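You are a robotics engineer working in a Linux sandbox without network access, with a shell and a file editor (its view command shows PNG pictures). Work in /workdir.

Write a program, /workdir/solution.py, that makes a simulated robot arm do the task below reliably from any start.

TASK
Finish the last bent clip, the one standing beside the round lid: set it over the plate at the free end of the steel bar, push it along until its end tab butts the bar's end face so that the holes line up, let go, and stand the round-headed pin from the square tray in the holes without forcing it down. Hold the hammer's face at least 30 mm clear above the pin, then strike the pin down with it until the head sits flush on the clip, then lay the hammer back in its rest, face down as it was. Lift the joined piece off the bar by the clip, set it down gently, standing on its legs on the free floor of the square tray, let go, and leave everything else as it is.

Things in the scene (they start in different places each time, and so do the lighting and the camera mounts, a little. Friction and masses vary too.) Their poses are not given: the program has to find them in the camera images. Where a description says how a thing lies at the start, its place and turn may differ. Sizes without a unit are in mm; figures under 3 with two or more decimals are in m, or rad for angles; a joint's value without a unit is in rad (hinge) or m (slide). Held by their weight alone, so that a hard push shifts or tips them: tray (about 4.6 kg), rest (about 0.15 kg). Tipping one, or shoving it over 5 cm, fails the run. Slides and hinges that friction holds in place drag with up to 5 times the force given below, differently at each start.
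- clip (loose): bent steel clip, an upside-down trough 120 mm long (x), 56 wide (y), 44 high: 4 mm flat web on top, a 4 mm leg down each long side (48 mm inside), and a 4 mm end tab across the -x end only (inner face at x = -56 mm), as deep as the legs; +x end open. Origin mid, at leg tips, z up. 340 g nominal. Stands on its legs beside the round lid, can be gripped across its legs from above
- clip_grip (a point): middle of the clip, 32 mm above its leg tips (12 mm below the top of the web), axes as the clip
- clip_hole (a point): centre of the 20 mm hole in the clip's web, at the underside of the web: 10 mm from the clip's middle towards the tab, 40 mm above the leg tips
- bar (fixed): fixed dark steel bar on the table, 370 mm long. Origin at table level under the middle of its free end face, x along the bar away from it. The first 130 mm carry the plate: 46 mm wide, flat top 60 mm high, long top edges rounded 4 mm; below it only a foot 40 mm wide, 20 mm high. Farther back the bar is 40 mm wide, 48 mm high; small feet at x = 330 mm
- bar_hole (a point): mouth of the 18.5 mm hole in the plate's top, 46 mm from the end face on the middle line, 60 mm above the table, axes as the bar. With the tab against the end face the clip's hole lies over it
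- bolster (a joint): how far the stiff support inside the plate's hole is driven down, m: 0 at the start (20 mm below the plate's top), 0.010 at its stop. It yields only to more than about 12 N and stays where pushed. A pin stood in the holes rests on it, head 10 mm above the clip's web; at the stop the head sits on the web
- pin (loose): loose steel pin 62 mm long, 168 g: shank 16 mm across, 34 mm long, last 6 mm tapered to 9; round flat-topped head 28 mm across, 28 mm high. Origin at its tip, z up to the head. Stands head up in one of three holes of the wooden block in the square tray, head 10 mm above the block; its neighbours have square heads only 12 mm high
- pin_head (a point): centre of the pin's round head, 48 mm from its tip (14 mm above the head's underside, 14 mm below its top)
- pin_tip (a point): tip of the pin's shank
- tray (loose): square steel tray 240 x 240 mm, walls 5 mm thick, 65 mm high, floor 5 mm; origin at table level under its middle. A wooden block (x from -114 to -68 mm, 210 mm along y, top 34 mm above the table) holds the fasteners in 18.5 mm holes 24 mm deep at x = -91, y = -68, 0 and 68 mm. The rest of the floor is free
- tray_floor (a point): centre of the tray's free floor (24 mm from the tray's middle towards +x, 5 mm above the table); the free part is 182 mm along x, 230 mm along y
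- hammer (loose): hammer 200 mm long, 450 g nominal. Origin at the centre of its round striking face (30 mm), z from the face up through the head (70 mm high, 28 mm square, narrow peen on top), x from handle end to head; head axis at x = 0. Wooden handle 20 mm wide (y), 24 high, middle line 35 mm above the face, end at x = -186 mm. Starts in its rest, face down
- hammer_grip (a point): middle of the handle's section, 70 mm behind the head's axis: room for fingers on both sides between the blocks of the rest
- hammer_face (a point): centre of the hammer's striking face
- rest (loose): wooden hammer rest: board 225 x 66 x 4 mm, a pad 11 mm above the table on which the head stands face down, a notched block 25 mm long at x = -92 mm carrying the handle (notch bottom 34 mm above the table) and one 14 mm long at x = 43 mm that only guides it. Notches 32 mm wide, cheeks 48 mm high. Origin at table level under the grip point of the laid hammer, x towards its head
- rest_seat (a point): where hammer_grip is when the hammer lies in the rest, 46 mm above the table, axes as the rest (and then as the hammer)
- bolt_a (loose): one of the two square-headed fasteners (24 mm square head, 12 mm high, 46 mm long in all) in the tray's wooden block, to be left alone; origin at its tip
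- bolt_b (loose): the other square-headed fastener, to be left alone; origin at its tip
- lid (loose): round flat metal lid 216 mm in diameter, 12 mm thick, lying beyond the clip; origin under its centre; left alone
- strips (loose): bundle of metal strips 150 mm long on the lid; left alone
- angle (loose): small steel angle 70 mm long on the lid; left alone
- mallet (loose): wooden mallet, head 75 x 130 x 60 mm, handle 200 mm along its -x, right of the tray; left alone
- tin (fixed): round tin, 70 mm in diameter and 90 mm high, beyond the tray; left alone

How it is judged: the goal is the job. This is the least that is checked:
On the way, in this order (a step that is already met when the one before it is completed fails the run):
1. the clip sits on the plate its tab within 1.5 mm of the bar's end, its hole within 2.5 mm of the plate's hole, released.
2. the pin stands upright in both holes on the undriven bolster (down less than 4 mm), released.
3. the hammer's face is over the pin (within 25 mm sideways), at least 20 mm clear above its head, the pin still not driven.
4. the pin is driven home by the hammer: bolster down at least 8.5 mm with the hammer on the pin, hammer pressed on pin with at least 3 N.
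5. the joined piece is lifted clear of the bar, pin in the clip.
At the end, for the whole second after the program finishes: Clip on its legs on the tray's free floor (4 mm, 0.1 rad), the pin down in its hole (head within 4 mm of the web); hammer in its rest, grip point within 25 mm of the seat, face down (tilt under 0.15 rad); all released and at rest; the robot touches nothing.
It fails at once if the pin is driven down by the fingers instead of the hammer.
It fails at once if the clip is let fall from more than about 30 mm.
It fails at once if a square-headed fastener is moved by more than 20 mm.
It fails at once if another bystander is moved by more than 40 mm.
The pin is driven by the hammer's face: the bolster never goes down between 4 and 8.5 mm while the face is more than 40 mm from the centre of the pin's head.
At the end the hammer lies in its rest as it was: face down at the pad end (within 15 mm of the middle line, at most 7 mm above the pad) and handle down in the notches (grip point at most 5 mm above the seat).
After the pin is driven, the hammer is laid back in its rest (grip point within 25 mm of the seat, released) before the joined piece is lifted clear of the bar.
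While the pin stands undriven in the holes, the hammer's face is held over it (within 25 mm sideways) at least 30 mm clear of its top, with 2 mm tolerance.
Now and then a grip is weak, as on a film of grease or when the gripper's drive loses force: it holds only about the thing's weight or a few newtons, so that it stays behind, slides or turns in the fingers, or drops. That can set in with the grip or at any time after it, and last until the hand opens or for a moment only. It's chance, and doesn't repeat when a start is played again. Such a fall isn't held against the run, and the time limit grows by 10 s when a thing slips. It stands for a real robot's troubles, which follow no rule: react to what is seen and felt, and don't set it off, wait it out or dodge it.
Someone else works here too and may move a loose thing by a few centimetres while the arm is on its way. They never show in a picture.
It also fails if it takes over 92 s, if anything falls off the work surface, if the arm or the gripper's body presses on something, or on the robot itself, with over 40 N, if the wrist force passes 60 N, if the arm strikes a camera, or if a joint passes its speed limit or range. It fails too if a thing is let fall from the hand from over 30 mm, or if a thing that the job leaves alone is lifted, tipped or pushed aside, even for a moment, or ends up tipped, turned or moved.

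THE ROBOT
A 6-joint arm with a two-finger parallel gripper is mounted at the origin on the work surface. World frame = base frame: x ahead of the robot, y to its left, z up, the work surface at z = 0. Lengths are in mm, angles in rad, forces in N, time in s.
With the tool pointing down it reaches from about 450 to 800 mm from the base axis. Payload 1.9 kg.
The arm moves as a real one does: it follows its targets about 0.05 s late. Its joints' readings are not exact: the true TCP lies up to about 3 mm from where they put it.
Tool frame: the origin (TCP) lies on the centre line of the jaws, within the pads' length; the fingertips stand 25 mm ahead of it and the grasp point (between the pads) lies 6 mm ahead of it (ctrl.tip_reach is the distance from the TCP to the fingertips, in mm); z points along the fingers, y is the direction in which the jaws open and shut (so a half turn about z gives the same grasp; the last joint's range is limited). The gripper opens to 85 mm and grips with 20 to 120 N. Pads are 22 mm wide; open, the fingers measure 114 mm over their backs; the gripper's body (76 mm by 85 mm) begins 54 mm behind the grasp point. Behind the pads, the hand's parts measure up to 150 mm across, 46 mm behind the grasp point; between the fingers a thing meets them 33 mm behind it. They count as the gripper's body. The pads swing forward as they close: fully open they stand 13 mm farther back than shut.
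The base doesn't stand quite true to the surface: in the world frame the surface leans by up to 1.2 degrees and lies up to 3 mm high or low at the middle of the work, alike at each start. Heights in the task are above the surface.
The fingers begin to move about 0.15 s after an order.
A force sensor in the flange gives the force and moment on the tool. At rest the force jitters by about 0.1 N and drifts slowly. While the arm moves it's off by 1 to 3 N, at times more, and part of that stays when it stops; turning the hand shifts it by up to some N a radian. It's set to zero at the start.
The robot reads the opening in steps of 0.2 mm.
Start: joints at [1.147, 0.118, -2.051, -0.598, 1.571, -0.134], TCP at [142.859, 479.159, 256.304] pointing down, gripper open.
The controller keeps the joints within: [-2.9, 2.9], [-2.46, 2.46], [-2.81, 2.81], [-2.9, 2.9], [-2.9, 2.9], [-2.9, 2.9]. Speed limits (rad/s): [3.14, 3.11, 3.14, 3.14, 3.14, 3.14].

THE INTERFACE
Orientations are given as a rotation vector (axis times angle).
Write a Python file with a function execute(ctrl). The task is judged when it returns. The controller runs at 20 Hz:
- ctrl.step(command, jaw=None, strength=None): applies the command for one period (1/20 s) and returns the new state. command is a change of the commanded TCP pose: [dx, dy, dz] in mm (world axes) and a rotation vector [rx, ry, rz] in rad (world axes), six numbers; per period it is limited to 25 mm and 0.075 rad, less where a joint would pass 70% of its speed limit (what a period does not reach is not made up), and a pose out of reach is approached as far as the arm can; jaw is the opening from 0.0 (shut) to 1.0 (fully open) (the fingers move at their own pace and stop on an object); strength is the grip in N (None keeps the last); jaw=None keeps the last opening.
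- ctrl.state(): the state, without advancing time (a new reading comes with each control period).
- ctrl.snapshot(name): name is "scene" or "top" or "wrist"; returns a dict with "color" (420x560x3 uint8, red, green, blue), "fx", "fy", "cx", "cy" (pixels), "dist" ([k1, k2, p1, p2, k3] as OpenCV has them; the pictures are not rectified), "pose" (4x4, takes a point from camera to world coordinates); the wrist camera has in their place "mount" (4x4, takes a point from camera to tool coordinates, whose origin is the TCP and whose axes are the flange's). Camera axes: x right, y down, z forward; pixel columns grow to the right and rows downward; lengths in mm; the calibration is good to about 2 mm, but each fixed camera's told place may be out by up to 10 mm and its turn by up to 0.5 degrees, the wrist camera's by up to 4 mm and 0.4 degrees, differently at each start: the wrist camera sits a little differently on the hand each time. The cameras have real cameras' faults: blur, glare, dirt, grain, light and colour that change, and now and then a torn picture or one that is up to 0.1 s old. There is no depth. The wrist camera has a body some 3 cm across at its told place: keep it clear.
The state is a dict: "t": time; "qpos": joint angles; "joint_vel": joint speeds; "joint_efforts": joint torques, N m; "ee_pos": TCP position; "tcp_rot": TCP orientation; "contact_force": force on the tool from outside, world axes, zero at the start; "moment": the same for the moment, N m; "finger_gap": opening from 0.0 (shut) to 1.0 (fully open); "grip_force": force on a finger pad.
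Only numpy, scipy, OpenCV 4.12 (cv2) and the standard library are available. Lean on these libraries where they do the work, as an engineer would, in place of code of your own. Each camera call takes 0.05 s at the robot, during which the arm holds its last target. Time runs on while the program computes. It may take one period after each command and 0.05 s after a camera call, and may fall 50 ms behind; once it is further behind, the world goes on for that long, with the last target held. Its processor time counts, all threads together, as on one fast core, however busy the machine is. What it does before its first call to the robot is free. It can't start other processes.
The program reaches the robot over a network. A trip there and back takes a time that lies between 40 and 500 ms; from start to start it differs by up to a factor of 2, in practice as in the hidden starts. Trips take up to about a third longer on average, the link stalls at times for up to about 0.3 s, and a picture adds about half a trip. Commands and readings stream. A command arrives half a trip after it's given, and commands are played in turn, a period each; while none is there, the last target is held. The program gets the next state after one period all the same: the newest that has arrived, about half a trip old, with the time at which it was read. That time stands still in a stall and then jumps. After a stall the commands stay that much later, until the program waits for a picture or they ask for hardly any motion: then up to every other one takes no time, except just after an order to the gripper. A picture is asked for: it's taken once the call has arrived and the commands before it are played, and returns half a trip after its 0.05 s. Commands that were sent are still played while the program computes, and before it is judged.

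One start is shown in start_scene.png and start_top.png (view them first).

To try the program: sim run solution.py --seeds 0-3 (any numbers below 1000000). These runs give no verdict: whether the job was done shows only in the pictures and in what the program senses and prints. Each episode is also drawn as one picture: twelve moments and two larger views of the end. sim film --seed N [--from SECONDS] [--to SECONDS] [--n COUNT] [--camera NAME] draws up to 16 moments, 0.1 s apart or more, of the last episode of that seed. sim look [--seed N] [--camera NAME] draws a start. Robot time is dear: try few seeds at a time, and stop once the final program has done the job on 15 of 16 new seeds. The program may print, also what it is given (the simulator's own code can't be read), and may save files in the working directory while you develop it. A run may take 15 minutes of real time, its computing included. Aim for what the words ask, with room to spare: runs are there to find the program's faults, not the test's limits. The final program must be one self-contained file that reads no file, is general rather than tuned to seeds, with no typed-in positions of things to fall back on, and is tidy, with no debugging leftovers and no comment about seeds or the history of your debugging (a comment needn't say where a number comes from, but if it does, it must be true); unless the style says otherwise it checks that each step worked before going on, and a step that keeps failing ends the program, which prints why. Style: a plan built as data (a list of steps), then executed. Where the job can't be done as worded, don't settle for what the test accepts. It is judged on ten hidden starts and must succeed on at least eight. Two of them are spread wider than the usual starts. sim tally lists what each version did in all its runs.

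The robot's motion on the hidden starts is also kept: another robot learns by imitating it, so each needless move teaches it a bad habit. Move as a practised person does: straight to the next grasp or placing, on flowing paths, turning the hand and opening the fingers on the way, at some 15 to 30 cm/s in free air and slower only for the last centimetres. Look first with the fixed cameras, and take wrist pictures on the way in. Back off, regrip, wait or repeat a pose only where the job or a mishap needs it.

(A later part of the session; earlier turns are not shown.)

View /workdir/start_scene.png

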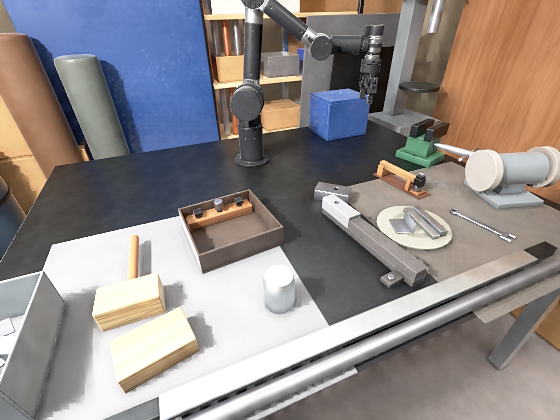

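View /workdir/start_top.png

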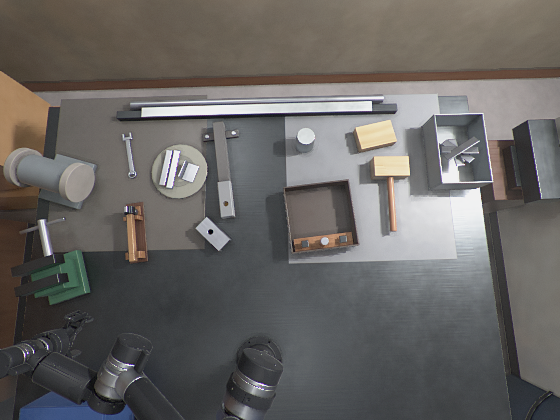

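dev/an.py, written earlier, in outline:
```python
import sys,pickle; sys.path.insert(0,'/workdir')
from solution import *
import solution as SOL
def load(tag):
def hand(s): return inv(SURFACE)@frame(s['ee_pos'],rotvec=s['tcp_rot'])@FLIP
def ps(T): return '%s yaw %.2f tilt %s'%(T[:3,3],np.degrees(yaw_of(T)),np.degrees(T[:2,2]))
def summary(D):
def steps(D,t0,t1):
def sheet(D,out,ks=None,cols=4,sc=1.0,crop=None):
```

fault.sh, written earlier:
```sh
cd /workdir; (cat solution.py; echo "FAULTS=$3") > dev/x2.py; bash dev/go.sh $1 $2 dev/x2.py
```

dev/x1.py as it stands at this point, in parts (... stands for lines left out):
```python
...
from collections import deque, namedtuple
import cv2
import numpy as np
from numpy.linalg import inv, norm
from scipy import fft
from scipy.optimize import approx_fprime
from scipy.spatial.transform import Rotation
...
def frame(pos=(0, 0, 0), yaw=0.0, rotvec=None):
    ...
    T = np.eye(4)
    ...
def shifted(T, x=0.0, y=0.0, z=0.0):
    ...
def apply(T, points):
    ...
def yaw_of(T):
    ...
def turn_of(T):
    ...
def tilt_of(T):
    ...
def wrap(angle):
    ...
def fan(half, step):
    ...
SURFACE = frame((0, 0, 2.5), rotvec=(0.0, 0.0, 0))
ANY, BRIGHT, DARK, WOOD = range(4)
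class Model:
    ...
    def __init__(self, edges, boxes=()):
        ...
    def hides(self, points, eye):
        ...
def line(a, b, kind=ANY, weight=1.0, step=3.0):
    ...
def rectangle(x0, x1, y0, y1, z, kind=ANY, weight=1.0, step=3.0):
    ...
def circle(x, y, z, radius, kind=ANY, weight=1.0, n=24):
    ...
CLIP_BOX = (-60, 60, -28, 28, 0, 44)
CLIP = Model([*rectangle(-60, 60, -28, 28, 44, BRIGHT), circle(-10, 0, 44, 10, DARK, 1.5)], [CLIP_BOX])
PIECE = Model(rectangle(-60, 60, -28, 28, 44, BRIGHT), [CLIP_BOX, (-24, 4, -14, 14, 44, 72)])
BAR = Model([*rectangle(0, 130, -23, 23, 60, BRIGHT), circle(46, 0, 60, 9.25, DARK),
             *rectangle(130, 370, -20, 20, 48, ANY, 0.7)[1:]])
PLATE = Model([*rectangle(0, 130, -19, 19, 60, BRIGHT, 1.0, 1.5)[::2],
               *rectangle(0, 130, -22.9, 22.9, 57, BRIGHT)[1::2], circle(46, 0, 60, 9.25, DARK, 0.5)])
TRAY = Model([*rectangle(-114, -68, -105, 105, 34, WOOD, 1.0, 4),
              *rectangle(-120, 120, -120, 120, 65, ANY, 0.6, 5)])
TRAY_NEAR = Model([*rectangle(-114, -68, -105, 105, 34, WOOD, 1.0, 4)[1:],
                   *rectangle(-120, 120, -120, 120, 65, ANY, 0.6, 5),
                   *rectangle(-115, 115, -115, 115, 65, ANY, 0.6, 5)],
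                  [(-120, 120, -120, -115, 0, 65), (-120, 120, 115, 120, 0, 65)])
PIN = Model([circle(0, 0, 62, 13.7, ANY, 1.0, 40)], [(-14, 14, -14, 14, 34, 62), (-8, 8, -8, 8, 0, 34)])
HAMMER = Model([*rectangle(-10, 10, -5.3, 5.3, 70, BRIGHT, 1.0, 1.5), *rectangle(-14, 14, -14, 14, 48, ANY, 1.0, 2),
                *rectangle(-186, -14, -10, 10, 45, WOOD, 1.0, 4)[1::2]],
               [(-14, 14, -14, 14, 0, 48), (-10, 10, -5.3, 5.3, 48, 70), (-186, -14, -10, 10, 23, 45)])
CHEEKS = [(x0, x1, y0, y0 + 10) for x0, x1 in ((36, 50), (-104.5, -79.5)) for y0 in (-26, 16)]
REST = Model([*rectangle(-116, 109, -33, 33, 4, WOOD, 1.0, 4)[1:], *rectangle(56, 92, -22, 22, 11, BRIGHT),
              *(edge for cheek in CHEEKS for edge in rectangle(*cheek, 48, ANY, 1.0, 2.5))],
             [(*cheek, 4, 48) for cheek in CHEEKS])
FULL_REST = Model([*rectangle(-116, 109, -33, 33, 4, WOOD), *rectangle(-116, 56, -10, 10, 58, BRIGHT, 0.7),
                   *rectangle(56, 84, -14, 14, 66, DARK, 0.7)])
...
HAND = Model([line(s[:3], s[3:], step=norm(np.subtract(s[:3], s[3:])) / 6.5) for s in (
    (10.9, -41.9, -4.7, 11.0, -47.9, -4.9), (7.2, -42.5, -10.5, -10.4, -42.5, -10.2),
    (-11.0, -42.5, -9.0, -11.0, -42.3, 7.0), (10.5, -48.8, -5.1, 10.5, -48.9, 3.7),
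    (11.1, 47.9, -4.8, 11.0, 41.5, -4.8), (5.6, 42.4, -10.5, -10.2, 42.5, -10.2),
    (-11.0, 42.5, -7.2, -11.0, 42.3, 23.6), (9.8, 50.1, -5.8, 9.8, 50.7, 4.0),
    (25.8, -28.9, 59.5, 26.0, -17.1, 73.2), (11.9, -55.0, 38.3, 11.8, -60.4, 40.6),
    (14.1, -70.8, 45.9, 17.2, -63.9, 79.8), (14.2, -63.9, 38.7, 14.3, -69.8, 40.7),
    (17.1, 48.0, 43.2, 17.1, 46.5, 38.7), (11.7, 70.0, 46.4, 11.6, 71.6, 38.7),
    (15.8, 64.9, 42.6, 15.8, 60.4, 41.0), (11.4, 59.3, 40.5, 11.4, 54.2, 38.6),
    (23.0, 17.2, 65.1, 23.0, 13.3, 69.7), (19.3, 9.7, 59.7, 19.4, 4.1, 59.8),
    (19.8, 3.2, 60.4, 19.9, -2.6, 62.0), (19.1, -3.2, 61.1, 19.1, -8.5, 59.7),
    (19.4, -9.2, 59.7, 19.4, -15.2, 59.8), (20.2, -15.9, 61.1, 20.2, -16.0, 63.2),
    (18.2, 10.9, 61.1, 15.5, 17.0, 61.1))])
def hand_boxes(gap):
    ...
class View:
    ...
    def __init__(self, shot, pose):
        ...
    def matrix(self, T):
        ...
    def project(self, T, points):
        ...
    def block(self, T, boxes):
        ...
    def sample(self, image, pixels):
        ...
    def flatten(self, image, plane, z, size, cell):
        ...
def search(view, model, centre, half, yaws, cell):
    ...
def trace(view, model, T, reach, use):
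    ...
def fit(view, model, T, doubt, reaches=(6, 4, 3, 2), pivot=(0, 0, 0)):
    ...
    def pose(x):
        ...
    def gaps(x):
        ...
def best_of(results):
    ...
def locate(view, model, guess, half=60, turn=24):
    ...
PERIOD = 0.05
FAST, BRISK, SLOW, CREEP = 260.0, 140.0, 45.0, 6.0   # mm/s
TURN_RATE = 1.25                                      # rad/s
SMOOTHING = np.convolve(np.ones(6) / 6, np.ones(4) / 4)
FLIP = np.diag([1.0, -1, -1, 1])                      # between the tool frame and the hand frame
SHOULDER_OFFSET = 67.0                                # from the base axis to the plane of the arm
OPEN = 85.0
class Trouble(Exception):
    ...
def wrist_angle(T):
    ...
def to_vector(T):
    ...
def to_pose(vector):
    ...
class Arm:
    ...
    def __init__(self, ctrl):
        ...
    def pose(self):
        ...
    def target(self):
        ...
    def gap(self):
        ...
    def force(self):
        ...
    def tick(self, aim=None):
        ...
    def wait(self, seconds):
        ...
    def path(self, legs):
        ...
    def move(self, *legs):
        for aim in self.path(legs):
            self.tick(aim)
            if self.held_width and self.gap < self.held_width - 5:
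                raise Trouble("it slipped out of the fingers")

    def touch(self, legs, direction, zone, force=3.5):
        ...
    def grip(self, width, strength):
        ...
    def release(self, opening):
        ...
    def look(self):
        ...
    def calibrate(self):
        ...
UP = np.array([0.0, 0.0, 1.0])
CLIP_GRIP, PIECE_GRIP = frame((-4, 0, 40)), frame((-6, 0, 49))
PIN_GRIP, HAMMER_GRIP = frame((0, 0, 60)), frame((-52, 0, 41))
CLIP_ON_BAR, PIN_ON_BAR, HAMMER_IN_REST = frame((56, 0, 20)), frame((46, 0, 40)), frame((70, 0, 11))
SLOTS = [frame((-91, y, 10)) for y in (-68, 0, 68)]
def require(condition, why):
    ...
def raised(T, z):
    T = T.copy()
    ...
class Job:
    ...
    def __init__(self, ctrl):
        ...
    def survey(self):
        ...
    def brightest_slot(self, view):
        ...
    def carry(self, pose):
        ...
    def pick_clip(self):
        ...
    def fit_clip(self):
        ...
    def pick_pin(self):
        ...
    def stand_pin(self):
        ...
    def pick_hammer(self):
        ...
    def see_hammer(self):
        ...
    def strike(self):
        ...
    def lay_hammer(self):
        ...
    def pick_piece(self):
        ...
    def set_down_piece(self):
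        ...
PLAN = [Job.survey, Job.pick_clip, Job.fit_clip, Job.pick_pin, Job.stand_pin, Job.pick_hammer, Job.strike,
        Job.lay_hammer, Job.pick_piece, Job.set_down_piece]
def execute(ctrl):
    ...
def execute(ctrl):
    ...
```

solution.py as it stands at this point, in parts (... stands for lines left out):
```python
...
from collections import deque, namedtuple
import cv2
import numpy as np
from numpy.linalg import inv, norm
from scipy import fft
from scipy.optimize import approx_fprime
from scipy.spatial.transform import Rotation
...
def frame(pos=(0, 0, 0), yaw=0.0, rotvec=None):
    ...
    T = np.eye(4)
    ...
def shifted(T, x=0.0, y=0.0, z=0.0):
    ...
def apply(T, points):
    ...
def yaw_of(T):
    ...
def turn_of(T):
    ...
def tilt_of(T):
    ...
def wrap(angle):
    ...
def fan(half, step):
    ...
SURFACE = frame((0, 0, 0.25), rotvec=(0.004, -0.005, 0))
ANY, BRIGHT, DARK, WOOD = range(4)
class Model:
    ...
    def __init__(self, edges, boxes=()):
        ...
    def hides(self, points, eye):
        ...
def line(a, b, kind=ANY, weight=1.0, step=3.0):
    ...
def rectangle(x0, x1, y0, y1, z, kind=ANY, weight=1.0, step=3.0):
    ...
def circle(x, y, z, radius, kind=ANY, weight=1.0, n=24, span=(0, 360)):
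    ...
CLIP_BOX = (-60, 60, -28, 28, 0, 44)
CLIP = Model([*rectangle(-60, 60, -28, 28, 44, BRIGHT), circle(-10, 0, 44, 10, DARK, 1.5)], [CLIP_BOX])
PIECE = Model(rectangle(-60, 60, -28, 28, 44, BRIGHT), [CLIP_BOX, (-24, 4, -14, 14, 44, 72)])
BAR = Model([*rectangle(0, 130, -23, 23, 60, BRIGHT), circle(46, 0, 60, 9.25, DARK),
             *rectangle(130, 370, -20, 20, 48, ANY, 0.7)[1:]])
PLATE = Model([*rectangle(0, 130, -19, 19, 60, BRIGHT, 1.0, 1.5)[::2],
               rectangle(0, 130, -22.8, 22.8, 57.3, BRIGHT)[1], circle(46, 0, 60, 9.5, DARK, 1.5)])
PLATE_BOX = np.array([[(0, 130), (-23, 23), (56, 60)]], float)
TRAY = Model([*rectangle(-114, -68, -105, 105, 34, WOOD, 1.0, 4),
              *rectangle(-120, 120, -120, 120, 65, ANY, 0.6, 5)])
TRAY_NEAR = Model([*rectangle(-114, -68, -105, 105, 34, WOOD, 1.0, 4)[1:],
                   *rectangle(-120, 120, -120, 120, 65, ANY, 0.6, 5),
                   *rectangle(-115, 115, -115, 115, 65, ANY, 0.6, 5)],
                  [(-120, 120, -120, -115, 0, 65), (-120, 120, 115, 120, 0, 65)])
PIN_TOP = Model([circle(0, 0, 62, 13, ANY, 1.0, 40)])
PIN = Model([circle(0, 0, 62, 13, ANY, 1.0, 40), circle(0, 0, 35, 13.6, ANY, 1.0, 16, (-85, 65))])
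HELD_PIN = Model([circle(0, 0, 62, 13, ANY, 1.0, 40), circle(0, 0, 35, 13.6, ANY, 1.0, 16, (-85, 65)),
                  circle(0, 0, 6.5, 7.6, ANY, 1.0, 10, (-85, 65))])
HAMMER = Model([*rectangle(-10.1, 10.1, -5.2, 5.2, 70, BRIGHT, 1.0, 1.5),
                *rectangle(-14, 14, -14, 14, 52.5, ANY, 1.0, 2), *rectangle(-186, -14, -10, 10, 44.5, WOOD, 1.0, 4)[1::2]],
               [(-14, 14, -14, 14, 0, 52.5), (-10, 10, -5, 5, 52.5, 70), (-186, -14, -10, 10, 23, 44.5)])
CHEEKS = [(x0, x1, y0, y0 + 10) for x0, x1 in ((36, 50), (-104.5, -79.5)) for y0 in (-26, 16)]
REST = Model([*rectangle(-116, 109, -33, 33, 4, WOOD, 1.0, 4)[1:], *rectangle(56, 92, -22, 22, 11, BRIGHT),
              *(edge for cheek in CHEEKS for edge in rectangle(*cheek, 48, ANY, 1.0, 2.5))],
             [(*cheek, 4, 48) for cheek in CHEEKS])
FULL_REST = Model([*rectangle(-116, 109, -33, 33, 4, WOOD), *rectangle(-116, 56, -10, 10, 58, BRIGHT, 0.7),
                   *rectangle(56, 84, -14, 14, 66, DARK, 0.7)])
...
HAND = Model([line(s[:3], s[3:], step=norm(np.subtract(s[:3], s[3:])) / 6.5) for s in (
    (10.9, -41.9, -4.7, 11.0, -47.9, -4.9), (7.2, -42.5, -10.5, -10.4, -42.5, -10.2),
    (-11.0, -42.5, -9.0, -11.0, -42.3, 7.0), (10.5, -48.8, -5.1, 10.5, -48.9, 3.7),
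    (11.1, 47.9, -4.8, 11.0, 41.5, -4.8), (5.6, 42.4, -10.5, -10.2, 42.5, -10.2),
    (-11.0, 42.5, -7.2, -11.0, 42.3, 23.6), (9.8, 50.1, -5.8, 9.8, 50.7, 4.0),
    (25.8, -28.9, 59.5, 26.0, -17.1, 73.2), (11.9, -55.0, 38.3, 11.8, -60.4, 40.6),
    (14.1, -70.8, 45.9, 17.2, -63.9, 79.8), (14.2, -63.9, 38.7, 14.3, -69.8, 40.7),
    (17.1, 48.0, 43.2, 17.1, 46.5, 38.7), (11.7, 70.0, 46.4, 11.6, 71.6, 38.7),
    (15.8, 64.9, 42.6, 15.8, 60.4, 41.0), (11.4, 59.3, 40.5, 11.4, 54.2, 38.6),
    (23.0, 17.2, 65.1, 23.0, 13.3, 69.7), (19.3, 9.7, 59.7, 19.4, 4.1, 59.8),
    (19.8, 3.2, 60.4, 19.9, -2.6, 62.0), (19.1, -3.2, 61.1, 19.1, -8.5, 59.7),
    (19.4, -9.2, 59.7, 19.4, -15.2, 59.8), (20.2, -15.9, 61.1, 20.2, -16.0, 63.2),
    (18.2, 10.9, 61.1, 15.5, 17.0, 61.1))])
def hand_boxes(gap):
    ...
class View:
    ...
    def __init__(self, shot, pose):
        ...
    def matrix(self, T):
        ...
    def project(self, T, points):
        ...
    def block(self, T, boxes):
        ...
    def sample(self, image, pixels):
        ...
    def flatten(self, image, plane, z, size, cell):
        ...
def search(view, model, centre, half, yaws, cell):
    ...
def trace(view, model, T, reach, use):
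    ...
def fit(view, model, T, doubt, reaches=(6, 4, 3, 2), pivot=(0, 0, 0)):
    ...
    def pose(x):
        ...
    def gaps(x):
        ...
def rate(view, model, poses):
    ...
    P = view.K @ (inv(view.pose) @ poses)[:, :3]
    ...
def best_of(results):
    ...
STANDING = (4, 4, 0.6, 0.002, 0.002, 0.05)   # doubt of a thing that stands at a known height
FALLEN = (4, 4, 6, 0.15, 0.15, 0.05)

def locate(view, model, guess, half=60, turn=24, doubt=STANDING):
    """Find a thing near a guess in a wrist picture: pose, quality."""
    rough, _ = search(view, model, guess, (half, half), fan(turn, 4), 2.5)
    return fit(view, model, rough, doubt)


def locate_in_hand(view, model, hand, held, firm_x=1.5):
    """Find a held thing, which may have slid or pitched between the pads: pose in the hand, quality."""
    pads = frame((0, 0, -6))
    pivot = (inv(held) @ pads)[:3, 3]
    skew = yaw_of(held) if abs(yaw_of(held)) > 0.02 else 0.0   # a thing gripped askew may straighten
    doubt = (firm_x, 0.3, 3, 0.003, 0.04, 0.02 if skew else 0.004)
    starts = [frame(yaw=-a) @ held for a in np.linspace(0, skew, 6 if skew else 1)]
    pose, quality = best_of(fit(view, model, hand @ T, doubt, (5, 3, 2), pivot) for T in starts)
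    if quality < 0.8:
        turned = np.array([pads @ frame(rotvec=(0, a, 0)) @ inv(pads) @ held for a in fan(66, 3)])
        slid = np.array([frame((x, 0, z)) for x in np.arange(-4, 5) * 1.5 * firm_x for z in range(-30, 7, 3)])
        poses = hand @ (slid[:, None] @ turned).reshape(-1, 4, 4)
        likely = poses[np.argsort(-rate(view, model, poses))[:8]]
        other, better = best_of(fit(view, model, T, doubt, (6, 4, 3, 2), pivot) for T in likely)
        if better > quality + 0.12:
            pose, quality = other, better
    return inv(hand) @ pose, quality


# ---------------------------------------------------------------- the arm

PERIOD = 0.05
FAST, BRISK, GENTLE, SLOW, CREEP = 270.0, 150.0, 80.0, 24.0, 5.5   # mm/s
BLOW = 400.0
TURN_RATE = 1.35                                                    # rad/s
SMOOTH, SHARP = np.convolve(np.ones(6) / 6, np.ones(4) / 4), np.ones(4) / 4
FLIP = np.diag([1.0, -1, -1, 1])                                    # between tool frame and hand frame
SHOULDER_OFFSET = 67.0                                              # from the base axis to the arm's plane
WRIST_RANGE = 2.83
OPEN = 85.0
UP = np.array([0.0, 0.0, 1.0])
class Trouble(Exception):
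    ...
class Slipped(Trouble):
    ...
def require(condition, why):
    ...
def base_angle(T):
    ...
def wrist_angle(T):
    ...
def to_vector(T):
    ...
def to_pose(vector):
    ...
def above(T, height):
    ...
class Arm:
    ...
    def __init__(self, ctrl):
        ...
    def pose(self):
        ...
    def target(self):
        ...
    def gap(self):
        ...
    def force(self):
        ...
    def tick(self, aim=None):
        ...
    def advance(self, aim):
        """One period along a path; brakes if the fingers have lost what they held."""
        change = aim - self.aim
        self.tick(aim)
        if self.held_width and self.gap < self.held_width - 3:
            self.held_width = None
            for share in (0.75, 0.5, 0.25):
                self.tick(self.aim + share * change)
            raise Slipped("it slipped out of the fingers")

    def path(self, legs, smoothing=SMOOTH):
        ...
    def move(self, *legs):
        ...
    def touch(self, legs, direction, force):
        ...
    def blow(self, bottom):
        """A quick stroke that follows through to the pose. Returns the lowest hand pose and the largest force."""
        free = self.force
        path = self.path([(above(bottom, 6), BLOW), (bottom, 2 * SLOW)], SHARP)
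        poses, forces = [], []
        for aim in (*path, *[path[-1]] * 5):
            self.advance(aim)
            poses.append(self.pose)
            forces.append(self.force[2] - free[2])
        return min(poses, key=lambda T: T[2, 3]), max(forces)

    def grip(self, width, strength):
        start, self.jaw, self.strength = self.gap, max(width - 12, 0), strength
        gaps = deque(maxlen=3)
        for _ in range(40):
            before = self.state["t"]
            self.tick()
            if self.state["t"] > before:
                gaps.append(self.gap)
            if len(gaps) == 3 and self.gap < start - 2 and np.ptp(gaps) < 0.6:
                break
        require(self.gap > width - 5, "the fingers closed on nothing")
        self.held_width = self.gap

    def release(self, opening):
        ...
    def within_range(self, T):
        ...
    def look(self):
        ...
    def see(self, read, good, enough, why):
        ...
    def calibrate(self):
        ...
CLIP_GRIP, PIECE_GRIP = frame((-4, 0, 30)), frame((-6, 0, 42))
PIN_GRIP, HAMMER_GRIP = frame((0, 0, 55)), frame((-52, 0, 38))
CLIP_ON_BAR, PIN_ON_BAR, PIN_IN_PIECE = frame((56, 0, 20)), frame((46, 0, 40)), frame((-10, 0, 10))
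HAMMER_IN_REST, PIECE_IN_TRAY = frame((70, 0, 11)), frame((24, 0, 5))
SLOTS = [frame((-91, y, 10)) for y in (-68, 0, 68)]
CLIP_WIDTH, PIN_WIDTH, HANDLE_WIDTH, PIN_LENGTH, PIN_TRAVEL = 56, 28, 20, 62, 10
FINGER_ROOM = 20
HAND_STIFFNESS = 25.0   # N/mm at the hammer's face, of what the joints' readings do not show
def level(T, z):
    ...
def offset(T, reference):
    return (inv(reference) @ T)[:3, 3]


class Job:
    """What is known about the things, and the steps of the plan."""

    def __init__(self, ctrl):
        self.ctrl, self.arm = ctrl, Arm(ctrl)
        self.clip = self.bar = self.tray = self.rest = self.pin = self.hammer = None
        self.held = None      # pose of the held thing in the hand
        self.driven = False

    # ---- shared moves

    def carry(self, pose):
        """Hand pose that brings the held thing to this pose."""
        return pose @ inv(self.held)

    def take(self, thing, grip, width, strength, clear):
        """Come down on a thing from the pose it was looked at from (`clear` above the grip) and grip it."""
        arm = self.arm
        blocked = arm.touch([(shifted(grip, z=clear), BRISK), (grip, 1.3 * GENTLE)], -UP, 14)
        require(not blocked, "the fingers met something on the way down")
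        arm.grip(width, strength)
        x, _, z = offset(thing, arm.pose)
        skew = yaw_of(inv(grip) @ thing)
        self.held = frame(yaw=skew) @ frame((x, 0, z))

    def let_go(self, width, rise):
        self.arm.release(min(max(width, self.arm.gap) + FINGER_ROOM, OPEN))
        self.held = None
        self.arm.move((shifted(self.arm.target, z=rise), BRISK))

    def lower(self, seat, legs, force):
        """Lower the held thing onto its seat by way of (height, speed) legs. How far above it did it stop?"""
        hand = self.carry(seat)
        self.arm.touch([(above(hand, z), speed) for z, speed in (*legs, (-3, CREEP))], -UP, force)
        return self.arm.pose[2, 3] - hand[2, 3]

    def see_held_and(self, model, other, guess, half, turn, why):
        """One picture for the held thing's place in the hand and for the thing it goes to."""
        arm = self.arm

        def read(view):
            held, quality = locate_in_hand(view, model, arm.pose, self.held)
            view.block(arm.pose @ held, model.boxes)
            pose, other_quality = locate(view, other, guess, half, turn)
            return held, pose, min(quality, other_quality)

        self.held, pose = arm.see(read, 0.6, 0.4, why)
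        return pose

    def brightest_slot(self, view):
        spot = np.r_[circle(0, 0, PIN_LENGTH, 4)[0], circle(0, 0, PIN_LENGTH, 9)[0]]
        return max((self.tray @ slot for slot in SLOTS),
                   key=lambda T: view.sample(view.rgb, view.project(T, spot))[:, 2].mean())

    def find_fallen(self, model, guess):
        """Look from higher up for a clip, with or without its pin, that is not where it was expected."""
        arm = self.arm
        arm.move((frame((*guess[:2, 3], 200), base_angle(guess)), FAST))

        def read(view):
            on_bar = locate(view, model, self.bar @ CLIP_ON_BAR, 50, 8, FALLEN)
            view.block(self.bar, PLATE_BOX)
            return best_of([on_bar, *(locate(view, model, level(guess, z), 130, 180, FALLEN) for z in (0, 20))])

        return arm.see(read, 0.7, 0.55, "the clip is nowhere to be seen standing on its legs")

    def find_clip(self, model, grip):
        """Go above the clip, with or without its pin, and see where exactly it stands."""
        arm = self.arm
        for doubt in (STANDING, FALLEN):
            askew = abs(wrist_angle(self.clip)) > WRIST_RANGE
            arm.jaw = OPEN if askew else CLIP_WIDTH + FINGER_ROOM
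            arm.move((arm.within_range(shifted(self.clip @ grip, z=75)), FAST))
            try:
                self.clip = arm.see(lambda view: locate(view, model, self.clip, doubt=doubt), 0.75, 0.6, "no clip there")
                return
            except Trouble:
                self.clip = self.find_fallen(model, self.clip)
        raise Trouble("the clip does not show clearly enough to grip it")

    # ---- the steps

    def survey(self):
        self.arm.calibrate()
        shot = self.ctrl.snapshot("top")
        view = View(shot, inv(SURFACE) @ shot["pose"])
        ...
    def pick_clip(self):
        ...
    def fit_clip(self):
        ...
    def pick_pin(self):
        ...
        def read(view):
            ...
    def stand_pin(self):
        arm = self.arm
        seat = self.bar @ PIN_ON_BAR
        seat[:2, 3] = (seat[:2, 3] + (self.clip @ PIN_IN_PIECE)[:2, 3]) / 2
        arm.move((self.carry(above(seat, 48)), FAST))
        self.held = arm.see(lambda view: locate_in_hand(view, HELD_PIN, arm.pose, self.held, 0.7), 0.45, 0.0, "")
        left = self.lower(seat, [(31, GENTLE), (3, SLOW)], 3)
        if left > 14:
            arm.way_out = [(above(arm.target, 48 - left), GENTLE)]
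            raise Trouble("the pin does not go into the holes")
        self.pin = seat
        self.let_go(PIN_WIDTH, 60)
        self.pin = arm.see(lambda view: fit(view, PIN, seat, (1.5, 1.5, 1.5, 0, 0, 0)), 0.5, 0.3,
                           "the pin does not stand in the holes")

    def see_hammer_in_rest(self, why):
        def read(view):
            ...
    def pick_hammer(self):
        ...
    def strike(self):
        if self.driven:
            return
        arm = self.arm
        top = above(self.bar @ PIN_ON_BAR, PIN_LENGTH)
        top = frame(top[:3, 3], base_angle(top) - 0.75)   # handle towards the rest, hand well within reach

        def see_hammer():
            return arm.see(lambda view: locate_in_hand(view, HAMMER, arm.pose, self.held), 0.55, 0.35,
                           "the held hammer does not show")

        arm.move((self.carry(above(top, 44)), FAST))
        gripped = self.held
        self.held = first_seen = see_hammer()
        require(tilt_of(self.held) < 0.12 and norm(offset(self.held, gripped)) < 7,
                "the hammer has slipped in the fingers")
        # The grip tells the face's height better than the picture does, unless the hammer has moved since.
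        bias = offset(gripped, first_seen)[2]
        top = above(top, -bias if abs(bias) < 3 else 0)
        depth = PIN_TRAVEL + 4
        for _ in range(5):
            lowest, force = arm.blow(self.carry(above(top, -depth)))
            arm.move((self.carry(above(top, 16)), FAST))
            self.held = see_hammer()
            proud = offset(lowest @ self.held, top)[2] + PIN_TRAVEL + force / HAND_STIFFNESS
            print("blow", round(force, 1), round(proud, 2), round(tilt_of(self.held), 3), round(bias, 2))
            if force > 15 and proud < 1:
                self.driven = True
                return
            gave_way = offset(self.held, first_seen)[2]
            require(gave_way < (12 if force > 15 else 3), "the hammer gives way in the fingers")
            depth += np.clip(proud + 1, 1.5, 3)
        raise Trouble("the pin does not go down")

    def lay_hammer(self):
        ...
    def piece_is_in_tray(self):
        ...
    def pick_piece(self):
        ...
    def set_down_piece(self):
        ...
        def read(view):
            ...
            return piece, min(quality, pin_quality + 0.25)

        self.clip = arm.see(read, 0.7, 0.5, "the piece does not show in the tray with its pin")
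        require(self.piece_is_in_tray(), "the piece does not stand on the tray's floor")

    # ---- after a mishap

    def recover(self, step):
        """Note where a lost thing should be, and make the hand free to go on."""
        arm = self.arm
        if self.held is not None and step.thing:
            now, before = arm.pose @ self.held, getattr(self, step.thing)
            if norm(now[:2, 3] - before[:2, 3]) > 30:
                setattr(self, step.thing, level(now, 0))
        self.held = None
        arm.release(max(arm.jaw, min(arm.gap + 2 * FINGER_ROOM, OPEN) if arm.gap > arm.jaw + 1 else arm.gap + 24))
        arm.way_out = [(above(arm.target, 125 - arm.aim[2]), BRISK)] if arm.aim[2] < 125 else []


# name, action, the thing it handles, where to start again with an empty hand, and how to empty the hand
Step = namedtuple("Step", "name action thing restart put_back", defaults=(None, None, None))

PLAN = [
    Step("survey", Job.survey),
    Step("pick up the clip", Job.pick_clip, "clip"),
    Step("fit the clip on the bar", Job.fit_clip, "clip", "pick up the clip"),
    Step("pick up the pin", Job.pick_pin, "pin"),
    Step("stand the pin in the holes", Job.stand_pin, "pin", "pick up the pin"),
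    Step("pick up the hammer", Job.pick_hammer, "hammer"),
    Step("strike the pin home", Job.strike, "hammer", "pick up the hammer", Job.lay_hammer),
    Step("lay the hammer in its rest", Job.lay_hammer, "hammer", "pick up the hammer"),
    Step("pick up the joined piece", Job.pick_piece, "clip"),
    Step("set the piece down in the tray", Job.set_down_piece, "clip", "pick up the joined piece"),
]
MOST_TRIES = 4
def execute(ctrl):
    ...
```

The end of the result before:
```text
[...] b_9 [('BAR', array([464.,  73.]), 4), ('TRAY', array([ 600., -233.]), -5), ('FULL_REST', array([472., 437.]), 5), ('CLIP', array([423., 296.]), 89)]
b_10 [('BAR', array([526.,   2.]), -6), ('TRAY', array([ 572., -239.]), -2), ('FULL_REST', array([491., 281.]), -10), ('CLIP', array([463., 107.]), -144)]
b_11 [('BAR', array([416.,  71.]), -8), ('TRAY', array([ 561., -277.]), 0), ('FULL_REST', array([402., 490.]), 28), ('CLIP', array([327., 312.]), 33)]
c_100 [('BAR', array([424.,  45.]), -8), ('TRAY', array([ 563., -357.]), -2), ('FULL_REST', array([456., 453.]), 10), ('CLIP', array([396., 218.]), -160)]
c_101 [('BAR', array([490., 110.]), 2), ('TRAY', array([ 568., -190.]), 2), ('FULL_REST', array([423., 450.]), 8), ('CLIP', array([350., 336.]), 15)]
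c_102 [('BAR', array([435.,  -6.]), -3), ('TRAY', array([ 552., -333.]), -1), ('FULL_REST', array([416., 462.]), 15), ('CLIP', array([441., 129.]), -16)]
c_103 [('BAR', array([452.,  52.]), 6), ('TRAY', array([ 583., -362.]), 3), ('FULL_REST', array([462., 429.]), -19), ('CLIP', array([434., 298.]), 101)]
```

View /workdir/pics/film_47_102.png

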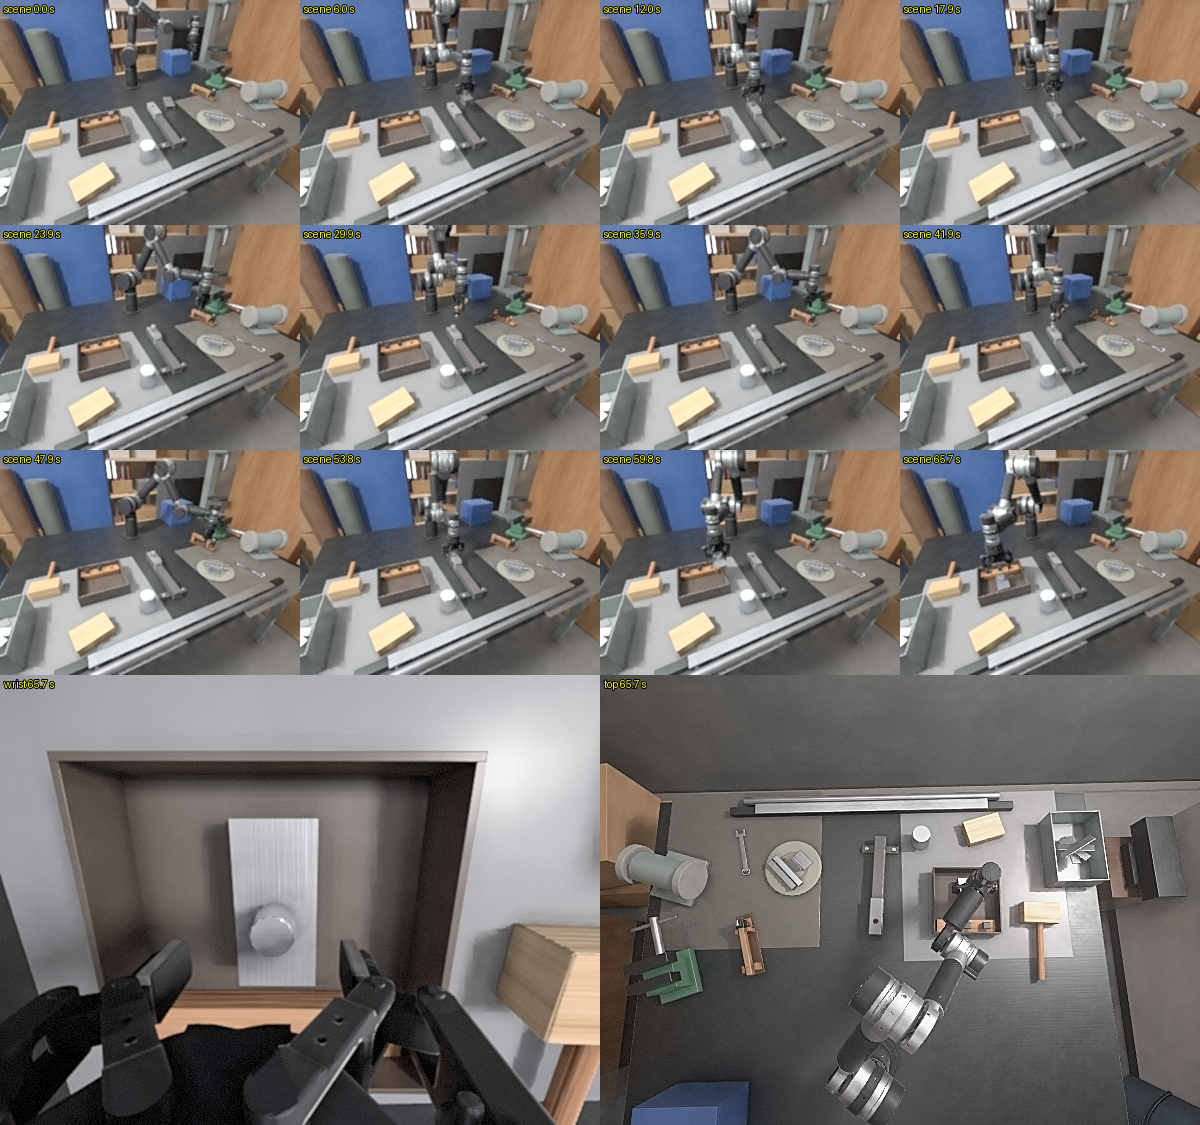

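```bash
cd /workdir && python3 - <<'EOF'
s=open('solution.py').read()
def rep(a,b):
    global s
    assert s.count(a)==1,(s.count(a),a)
    s=s.replace(a,b)
def between(a,b,new):
    global s
    i=s.index(a); j=s.index(b,i); s=s[:i]+new+s[j:]
between("def locate_in_hand","# ---------------------------------------------------------------- the arm",'''def locate_in_hand(view, model, hand, held):
    """Find a held thing, which may have slid or pitched between the pads: pose in the hand, quality."""
    pads = frame((0, 0, -6))
    pivot = (inv(held) @ pads)[:3, 3]
    along, down = {HAMMER: (1.0, 0.2), HELD_PIN: (0.7, 3)}.get(model, (1.5, 3))
    skew = yaw_of(held) if abs(yaw_of(held)) > 0.02 else 0.0   # a thing gripped askew may straighten
    doubt = (along, 0.3, down, 0.003, 0.04, 0.02 if skew else 0.004)
    starts = [frame(yaw=-a) @ held for a in np.linspace(0, skew, 6 if skew else 1)]
    pose, quality = best_of(fit(view, model, hand @ T, doubt, (5, 3, 2), pivot) for T in starts)
    if quality < 0.8:
        turned = np.array([pads @ frame(rotvec=(0, a, 0)) @ inv(pads) @ held for a in fan(66, 3)])
        slid = np.array([frame((x, 0, z)) for x in np.arange(-4, 5) * 1.5 * along for z in range(-30, 7, 3)])
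        for poses, margin in ((turned, 0.08), ((slid[:, None] @ turned).reshape(-1, 4, 4), 0.16)):
            likely = poses[np.argsort(-rate(view, model, hand @ poses))[:6]]
            other, better = best_of(fit(view, model, hand @ T, doubt, (6, 4, 3, 2), pivot) for T in likely)
            if better > quality + margin:
                pose, quality = other, better
    return inv(hand) @ pose, quality


''')
rep("locate_in_hand(view, HELD_PIN, arm.pose, self.held, 0.7)","locate_in_hand(view, HELD_PIN, arm.pose, self.held)")
rep("self.gap < self.held_width - 3:","self.gap < self.held_width - 5:")
rep("        self.held_width = self.gap\n","        self.held_width = width\n")
rep("above(bottom, 6), BLOW","above(bottom, 9), BLOW")
rep("(*legs, (-3, CREEP))","(*legs, (-6, CREEP))")
between("        gripped = self.held\n","        for _ in range(5):",'''        self.held = gripped = see_hammer()
        on_handle = offset(frame((0, 0, -6)), self.held)   # where the pads hold it
        require(tilt_of(self.held) < 0.3 and abs(on_handle[2] - 35) < 9, "the hammer has slipped in the fingers")
        depth = PIN_TRAVEL + (4 if tilt_of(self.held) < 0.06 else 3)
''')
rep('round(tilt_of(self.held), 3), round(bias, 2))','round(tilt_of(self.held), 3))')
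rep("offset(self.held, first_seen)[2]","offset(self.held, gripped)[2]")
rep("        self.driven = False\n","        self.fell = None      # where a thing left the fingers on its way\n        self.driven = False\n")
between("    def find_fallen","    # ---- the steps",'''    def overlook(self, read, why):
        """Look from higher up for a thing that is not where it should be."""
        self.arm.move((frame((*self.fell[:2, 3], 200), base_angle(self.fell)), FAST))
        found = self.arm.see(read, 0.7, 0.55, why)
        self.fell = None
        return found

    def find_clip(self, model, grip):
        """Go above the clip, with or without its pin, and see where exactly it stands."""
        arm = self.arm

        def read(view):
            on_bar = locate(view, model, self.bar @ CLIP_ON_BAR, 50, 8, FALLEN)
            view.block(self.bar, PLATE_BOX)
            return best_of([on_bar, *(locate(view, model, level(self.fell, z), 130, 180, FALLEN) for z in (0, 20))])

        doubt = STANDING
        if self.fell is not None:
            self.clip, doubt = self.overlook(read, "the clip is nowhere to be seen standing on its legs"), FALLEN
        askew = abs(wrist_angle(self.clip)) > WRIST_RANGE
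        arm.jaw = OPEN if askew else CLIP_WIDTH + FINGER_ROOM
        arm.move((arm.within_range(shifted(self.clip @ grip, z=75)), FAST))
        self.fell = self.clip   # until it is seen
        self.clip = arm.see(lambda view: locate(view, model, self.clip, doubt=doubt), 0.75, 0.6,
                            "the clip is not where it was")
        self.fell = None

''')
between("    def recover","# name, action",'''    def recover(self, step):
        """Note where a thing was lost on its way, and have the next path lift the hand clear."""
        arm = self.arm
        if self.held is not None:
            now, before = arm.pose @ self.held, getattr(self, step.thing)
            if norm(now[:2, 3] - before[:2, 3]) > 30:
                self.fell = now
        self.held = None
        arm.way_out = [(above(arm.target, 105 - arm.aim[2]), BRISK)] if arm.aim[2] < 100 else []


''')
open('solution.py','w').write(s)
EOF
bash dev/fault.sh 104 f "[('fit_clip/move',1.1,0.4,62)]"; bash dev/fault.sh 105 f "[('set_down_piece/move',1.6,0.4,62)]"
```

```text
seed 104: ran (49.93 s, 0.47 s of it while the program computed)
  peaks (forces smoothed over 0.04 s; joint_speed as a share of its limit): {'wrist_N': 17.07, 'joint_speed': 0.34}
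    FAULT ('fit_clip/move', 1.1, 0.4, 62) at 5.4
    blow 14.2 -0.61 0.009
    blow 16.9 -0.79 0.008
    Done after 48.6 s.
1 run

seed 105: ran (29.75 s, 0.44 s of it while the program computed)
  peaks (forces smoothed over 0.04 s; joint_speed as a share of its limit): {'wrist_N': 22.58, 'joint_speed': 0.34}; upsets: ['clip was moved 29 mm at 1.6 s']
    25.5 s, pick up the hammer: the hammer does not show in its rest
    26.4 s, pick up the hammer: the hammer does not show in its rest
    27.4 s, pick up the hammer: the hammer does not show in its rest
    28.4 s, pick up the hammer: the hammer does not show in its rest
    Giving up: could not pick up the hammer in 4 tries.
1 run
```

```bash
cd /workdir && python3 dev/an.py f_105 | cut -c1-170 | tail -14; python3 dev/an.py f_104 | grep -e strike -e fit_clip -e stand| cut -c1-190; python3 dev/an.py f_104 27 32 | grep blow | cut -c1-110;  python3 -c "
import sys; sys.path.insert(0,'dev')
from an import *
D=load('f_105'); sheet(D,'m.png',ks=[1,8],cols=2,sc=1.7)"
```

View /workdir/m.png

```text
 26.4 #13 ammer/see_hammer_in_rest/see REST      q0.91 [381.64 447.03   0.01] yaw -1.40 tilt [-0.   -0.04]  d[-0.54 -0.54  0.01]  inhand 
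 27.1 #14 ammer/see_hammer_in_rest/see HAMMER    q0.39 [451.77 444.92  10.98] yaw -8.38 tilt [-0. -0.]  d[-0.3  -0.61 -0.02]  inhand 
 27.1 #14 ammer/see_hammer_in_rest/see REST      q0.91 [381.62 447.06  -0.  ] yaw -1.40 tilt [-0.   -0.04]  d[-0.56 -0.51 -0.  ]  inhand 
 27.2 #15 ammer/see_hammer_in_rest/see HAMMER    q0.39 [451.79 444.88  10.97] yaw -8.39 tilt [-0. -0.]  d[-0.27 -0.64 -0.03]  inhand 
 27.2 #15 ammer/see_hammer_in_rest/see REST      q0.91 [381.63 447.02   0.01] yaw -1.40 tilt [-0.   -0.04]  d[-0.55 -0.55  0.01]  inhand 
 27.4 #16 ammer/see_hammer_in_rest/see HAMMER    q0.40 [451.71 444.9   10.98] yaw -8.39 tilt [-0. -0.]  d[-0.35 -0.63 -0.02]  inhand 
 27.4 #16 ammer/see_hammer_in_rest/see REST      q0.91 [381.62 447.05  -0.01] yaw -1.40 tilt [-0.   -0.04]  d[-0.56 -0.52 -0.01]  inhand 
 28.0 #17 ammer/see_hammer_in_rest/see HAMMER    q0.40 [451.79 444.9   10.97] yaw -8.40 tilt [-0. -0.]  d[-0.28 -0.62 -0.03]  inhand 
 28.0 #17 ammer/see_hammer_in_rest/see REST      q0.91 [381.62 447.04  -0.01] yaw -1.40 tilt [-0.   -0.04]  d[-0.56 -0.54 -0.01]  inhand 
 28.3 #18 ammer/see_hammer_in_rest/see HAMMER    q0.40 [451.78 444.9   10.98] yaw -8.40 tilt [-0. -0.]  d[-0.28 -0.62 -0.02]  inhand 
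 28.3 #18 ammer/see_hammer_in_rest/see REST      q0.91 [381.62 447.04   0.01] yaw -1.40 tilt [-0.   -0.04]  d[-0.55 -0.53  0.01]  inhand 
 28.4 #19 ammer/see_hammer_in_rest/see HAMMER    q0.40 [451.71 444.9   10.98] yaw -8.41 tilt [-0. -0.]  d[-0.35 -0.63 -0.02]  inhand 
 28.4 #19 ammer/see_hammer_in_rest/see REST      q0.91 [381.64 447.05   0.01] yaw -1.40 tilt [-0.   -0.04]  d[-0.54 -0.52  0.01]  inhand 
  dF pick_clip:13 fit_clip:25 pick_pin:2 stand_pin:10 pick_hammer:5
  6.5 #3 fit_clip/see_held_and/see    CLIP      q0.80 [542.54  42.1   81.17] yaw -6.40 tilt [-1.02  0.16]  d[0.64 0.05 0.07]  inhand [  4.49   0.05 -30.45] yaw 0.05 tilt [-0.93 -0.  ]
  6.5 #3 fit_clip/see_held_and/see    PLATE     q1.00 [497.47 -17.77  -0.55] yaw -5.83 tilt [ 0.02 -0.01]  d[-0.54 -0.89 -0.55]  inhand 
  9.0   touch True fit_clip/lower [542.81 -22.56  50.69] [542.26 -22.4   50.73]
 10.1   touch True fit_clip [548.95 -22.96  51.1 ] [548.99 -23.08  51.23]
 11.4 #4 fit_clip/see                 CLIP      q0.99 [553.36 -23.55  20.48] yaw -5.91 tilt [-0.66 -0.03]  d[ 0.18 -0.07  1.05]  inhand 
 17.8 #6 stand_pin/see                HELD_PIN  q0.81 [543.81 -21.99  88.59] yaw -5.78 tilt [-0.31  0.04]  d[ 0.52 -0.1   0.09]  inhand [  0.2   -0.1  -55.26] yaw 0.00 tilt [-0.25  0.02]
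 20.1   touch True stand_pin/lower [543.75 -22.18  95.26] [543.34 -22.43  95.17]
 21.6 #7 stand_pin/see                PIN       q0.72 [543.65 -22.91  39.07] yaw -5.83 tilt [ 0.02 -0.01]  d[ 0.42 -0.38 -0.69]  inhand 
 28.8 #9 strike/see                   HAMMER    q0.80 [543.1  -22.55 146.59] yaw -52.43 tilt [ 0.19 -0.22]  d[-0.17  0.   -0.38]  inhand [ 51.51   0.   -38.98] yaw -0.02 tilt [0.42 0.03]
 30.5 #10 strike/see                   HAMMER    q0.80 [542.28 -22.15 117.22] yaw -52.45 tilt [0.15 0.01]  d[-0.08 -0.01 -0.08]  inhand [ 51.43  -0.01 -39.06] yaw -0.03 tilt [0.49 0.05]
 32.0 #11 strike/see                   HAMMER    q0.80 [543.06 -22.2  118.49] yaw -52.44 tilt [-0.04  0.09]  d[ 0.03 -0.02  0.01]  inhand [ 51.47  -0.02 -39.06] yaw -0.04 tilt [0.46 0.06]
  dF pick_clip:4 fit_clip:20 pick_pin:4 stand_pin:6 pick_hammer:4 strike:18 lay_hammer:13 pick_piece:9 set_down_piece:15
29.02 [510.82  17.77 182.24] [ 0.08 -0.18  6.31] F [-4.35 -1.25 -3.96] M [0.1  0.1  0.03] gap 18.3 gf 117 stri
29.06 [510.85  17.82 172.24] [ 0.15 -0.24 16.08] F [-5.56 -0.69 -2.51] M [0.11 0.21 0.02] gap 18.3 gf 117 stri
29.11 [510.89  17.89 159.67] [ 1.85 -0.47 26.89] F [-4.33 -1.07 -1.32] M [0.11 0.1  0.04] gap 18.3 gf 117 stri
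29.17 [510.93  17.96 146.49] [ 4.26 -0.78 32.02] F [-1.94 -1.08 -0.81] M [ 0.06 -0.02  0.02] gap 18.3 gf 117 s
29.22 [510.96  18.   137.71] [ 4.34 -0.84 27.74] F [-3.81 -1.34 -2.54] M [0.07 0.05 0.06] gap 18.3 gf 117 stri
29.27 [510.98  18.03 133.33] [ 2.81 -0.72 16.78] F [-2.36 -0.49 -4.58] M [0.1  0.09 0.03] gap 18.3 gf 117 stri
29.31 [510.99  18.03 131.41] [ 1.22 -0.6   8.12] F [-4.64  0.61 10.4 ] M [-0.4  -0.2   0.04] gap 18.3 gf 120 s
29.37 [510.99  18.04 130.09] [ 1.37 -0.64  2.93] F [-4.35  0.89  5.4 ] M [ 0.09 -0.15  0.07] gap 18.3 gf 119 s
29.41 [511.    18.04 129.37] [ 1.89 -0.78  2.67] F [-6.3   1.21 10.08] M [0.08 0.22 0.02] gap 18.3 gf 119 stri
29.46 [511.    18.04 129.25] [ 2.43 -1.    3.04] F [-4.34 -0.4   0.73] M [-0.02  0.15 -0.  ] gap 18.3 gf 118 s
29.52 [511.    18.04 129.25] [ 2.24 -1.02  2.94] F [-4.34 -0.06  1.5 ] M [0.02 0.13 0.02] gap 18.3 gf 118 stri
29.56 [511.    18.04 129.25] [ 2.02 -0.99  2.87] F [-4.18  0.06  2.06] M [0.01 0.04 0.04] gap 18.3 gf 118 stri
29.62 [511.    18.04 129.25] [ 1.8  -0.8   2.78] F [-3.41 -0.46  2.67] M [-0.08 -0.11  0.06] gap 18.3 gf 118 s
29.66 [511.    18.04 129.25] [ 1.69 -0.67  2.76] F [-2.9  -0.97  2.78] M [-0.14 -0.19  0.05] gap 18.3 gf 118 s
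29.71 [511.    18.04 129.25] [ 1.56 -0.55  2.71] F [-2.5  -1.14  3.14] M [-0.22 -0.29  0.06] gap 18.3 gf 118 s
30.64 [510.88  17.93 154.25] [-0.34  0.24  4.99] F [-3.27 -0.77 -3.75] M [0.1  0.1  0.03] gap 18.3 gf 118 stri
30.69 [510.91  17.95 148.11] [-0.28  0.23 11.02] F [-4.46 -0.92 -2.8 ] M [0.1  0.18 0.02] gap 18.3 gf 118 stri
30.73 [510.94  17.97 141.36] [ 0.94  0.08 16.87] F [-4.22 -1.06 -2.25] M [0.08 0.12 0.05] gap 18.3 gf 118 stri
30.79 [510.98  17.99 134.02] [ 2.89 -0.13 19.72] F [-3.2  -1.91 -1.47] M [0.09 0.02 0.05] gap 18.3 gf 117 stri
30.83 [511.    18.   131.15] [ 3.05 -0.13 16.73] F [-3.43 -0.71 -2.42] M [0.12 0.08 0.05] gap 18.3 gf 117 stri
30.89 [511.01  18.01 129.42] [ 2.21 -0.1   8.84] F [-3.36 -0.99 -5.01] M [0.1  0.08 0.04] gap 18.3 gf 117 stri
30.94 [511.01  18.01 128.3 ] [0.84 0.07 3.66] F [-10.7    2.8    7.64] M [0.55 0.85 0.02] gap 18.3 gf 120 stri
30.99 [511.02  18.02 127.77] [ 2.13 -0.01  3.81] F [-6.34 -2.58 12.48] M [-0.51  0.31 -0.09] gap 18.3 gf 120 s
31.03 [511.02  18.02 127.77] [ 2.68 -0.11  3.93] F [-5.52 -1.57  7.83] M [-0.24  0.26 -0.02] gap 18.3 gf 119 s
31.09 [511.02  18.02 127.77] [ 2.84 -0.11  3.91] F [-5.65 -1.3   7.31] M [-0.27  0.29 -0.04] gap 18.3 gf 119 s
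31.14 [511.02  18.02 127.77] [ 2.85 -0.12  3.94] F [-5.55 -1.56  6.48] M [-0.29  0.26 -0.03] gap 18.3 gf 119 s
31.18 [511.02  18.02 127.77] [ 2.84 -0.11  3.94] F [-5.6  -1.26  6.56] M [-0.3   0.27 -0.03] gap 18.3 gf 119 s
31.24 [511.02  18.02 127.77] [ 2.85 -0.11  3.92] F [-5.54 -1.81  6.45] M [-0.29  0.27 -0.05] gap 18.3 gf 119 s
```

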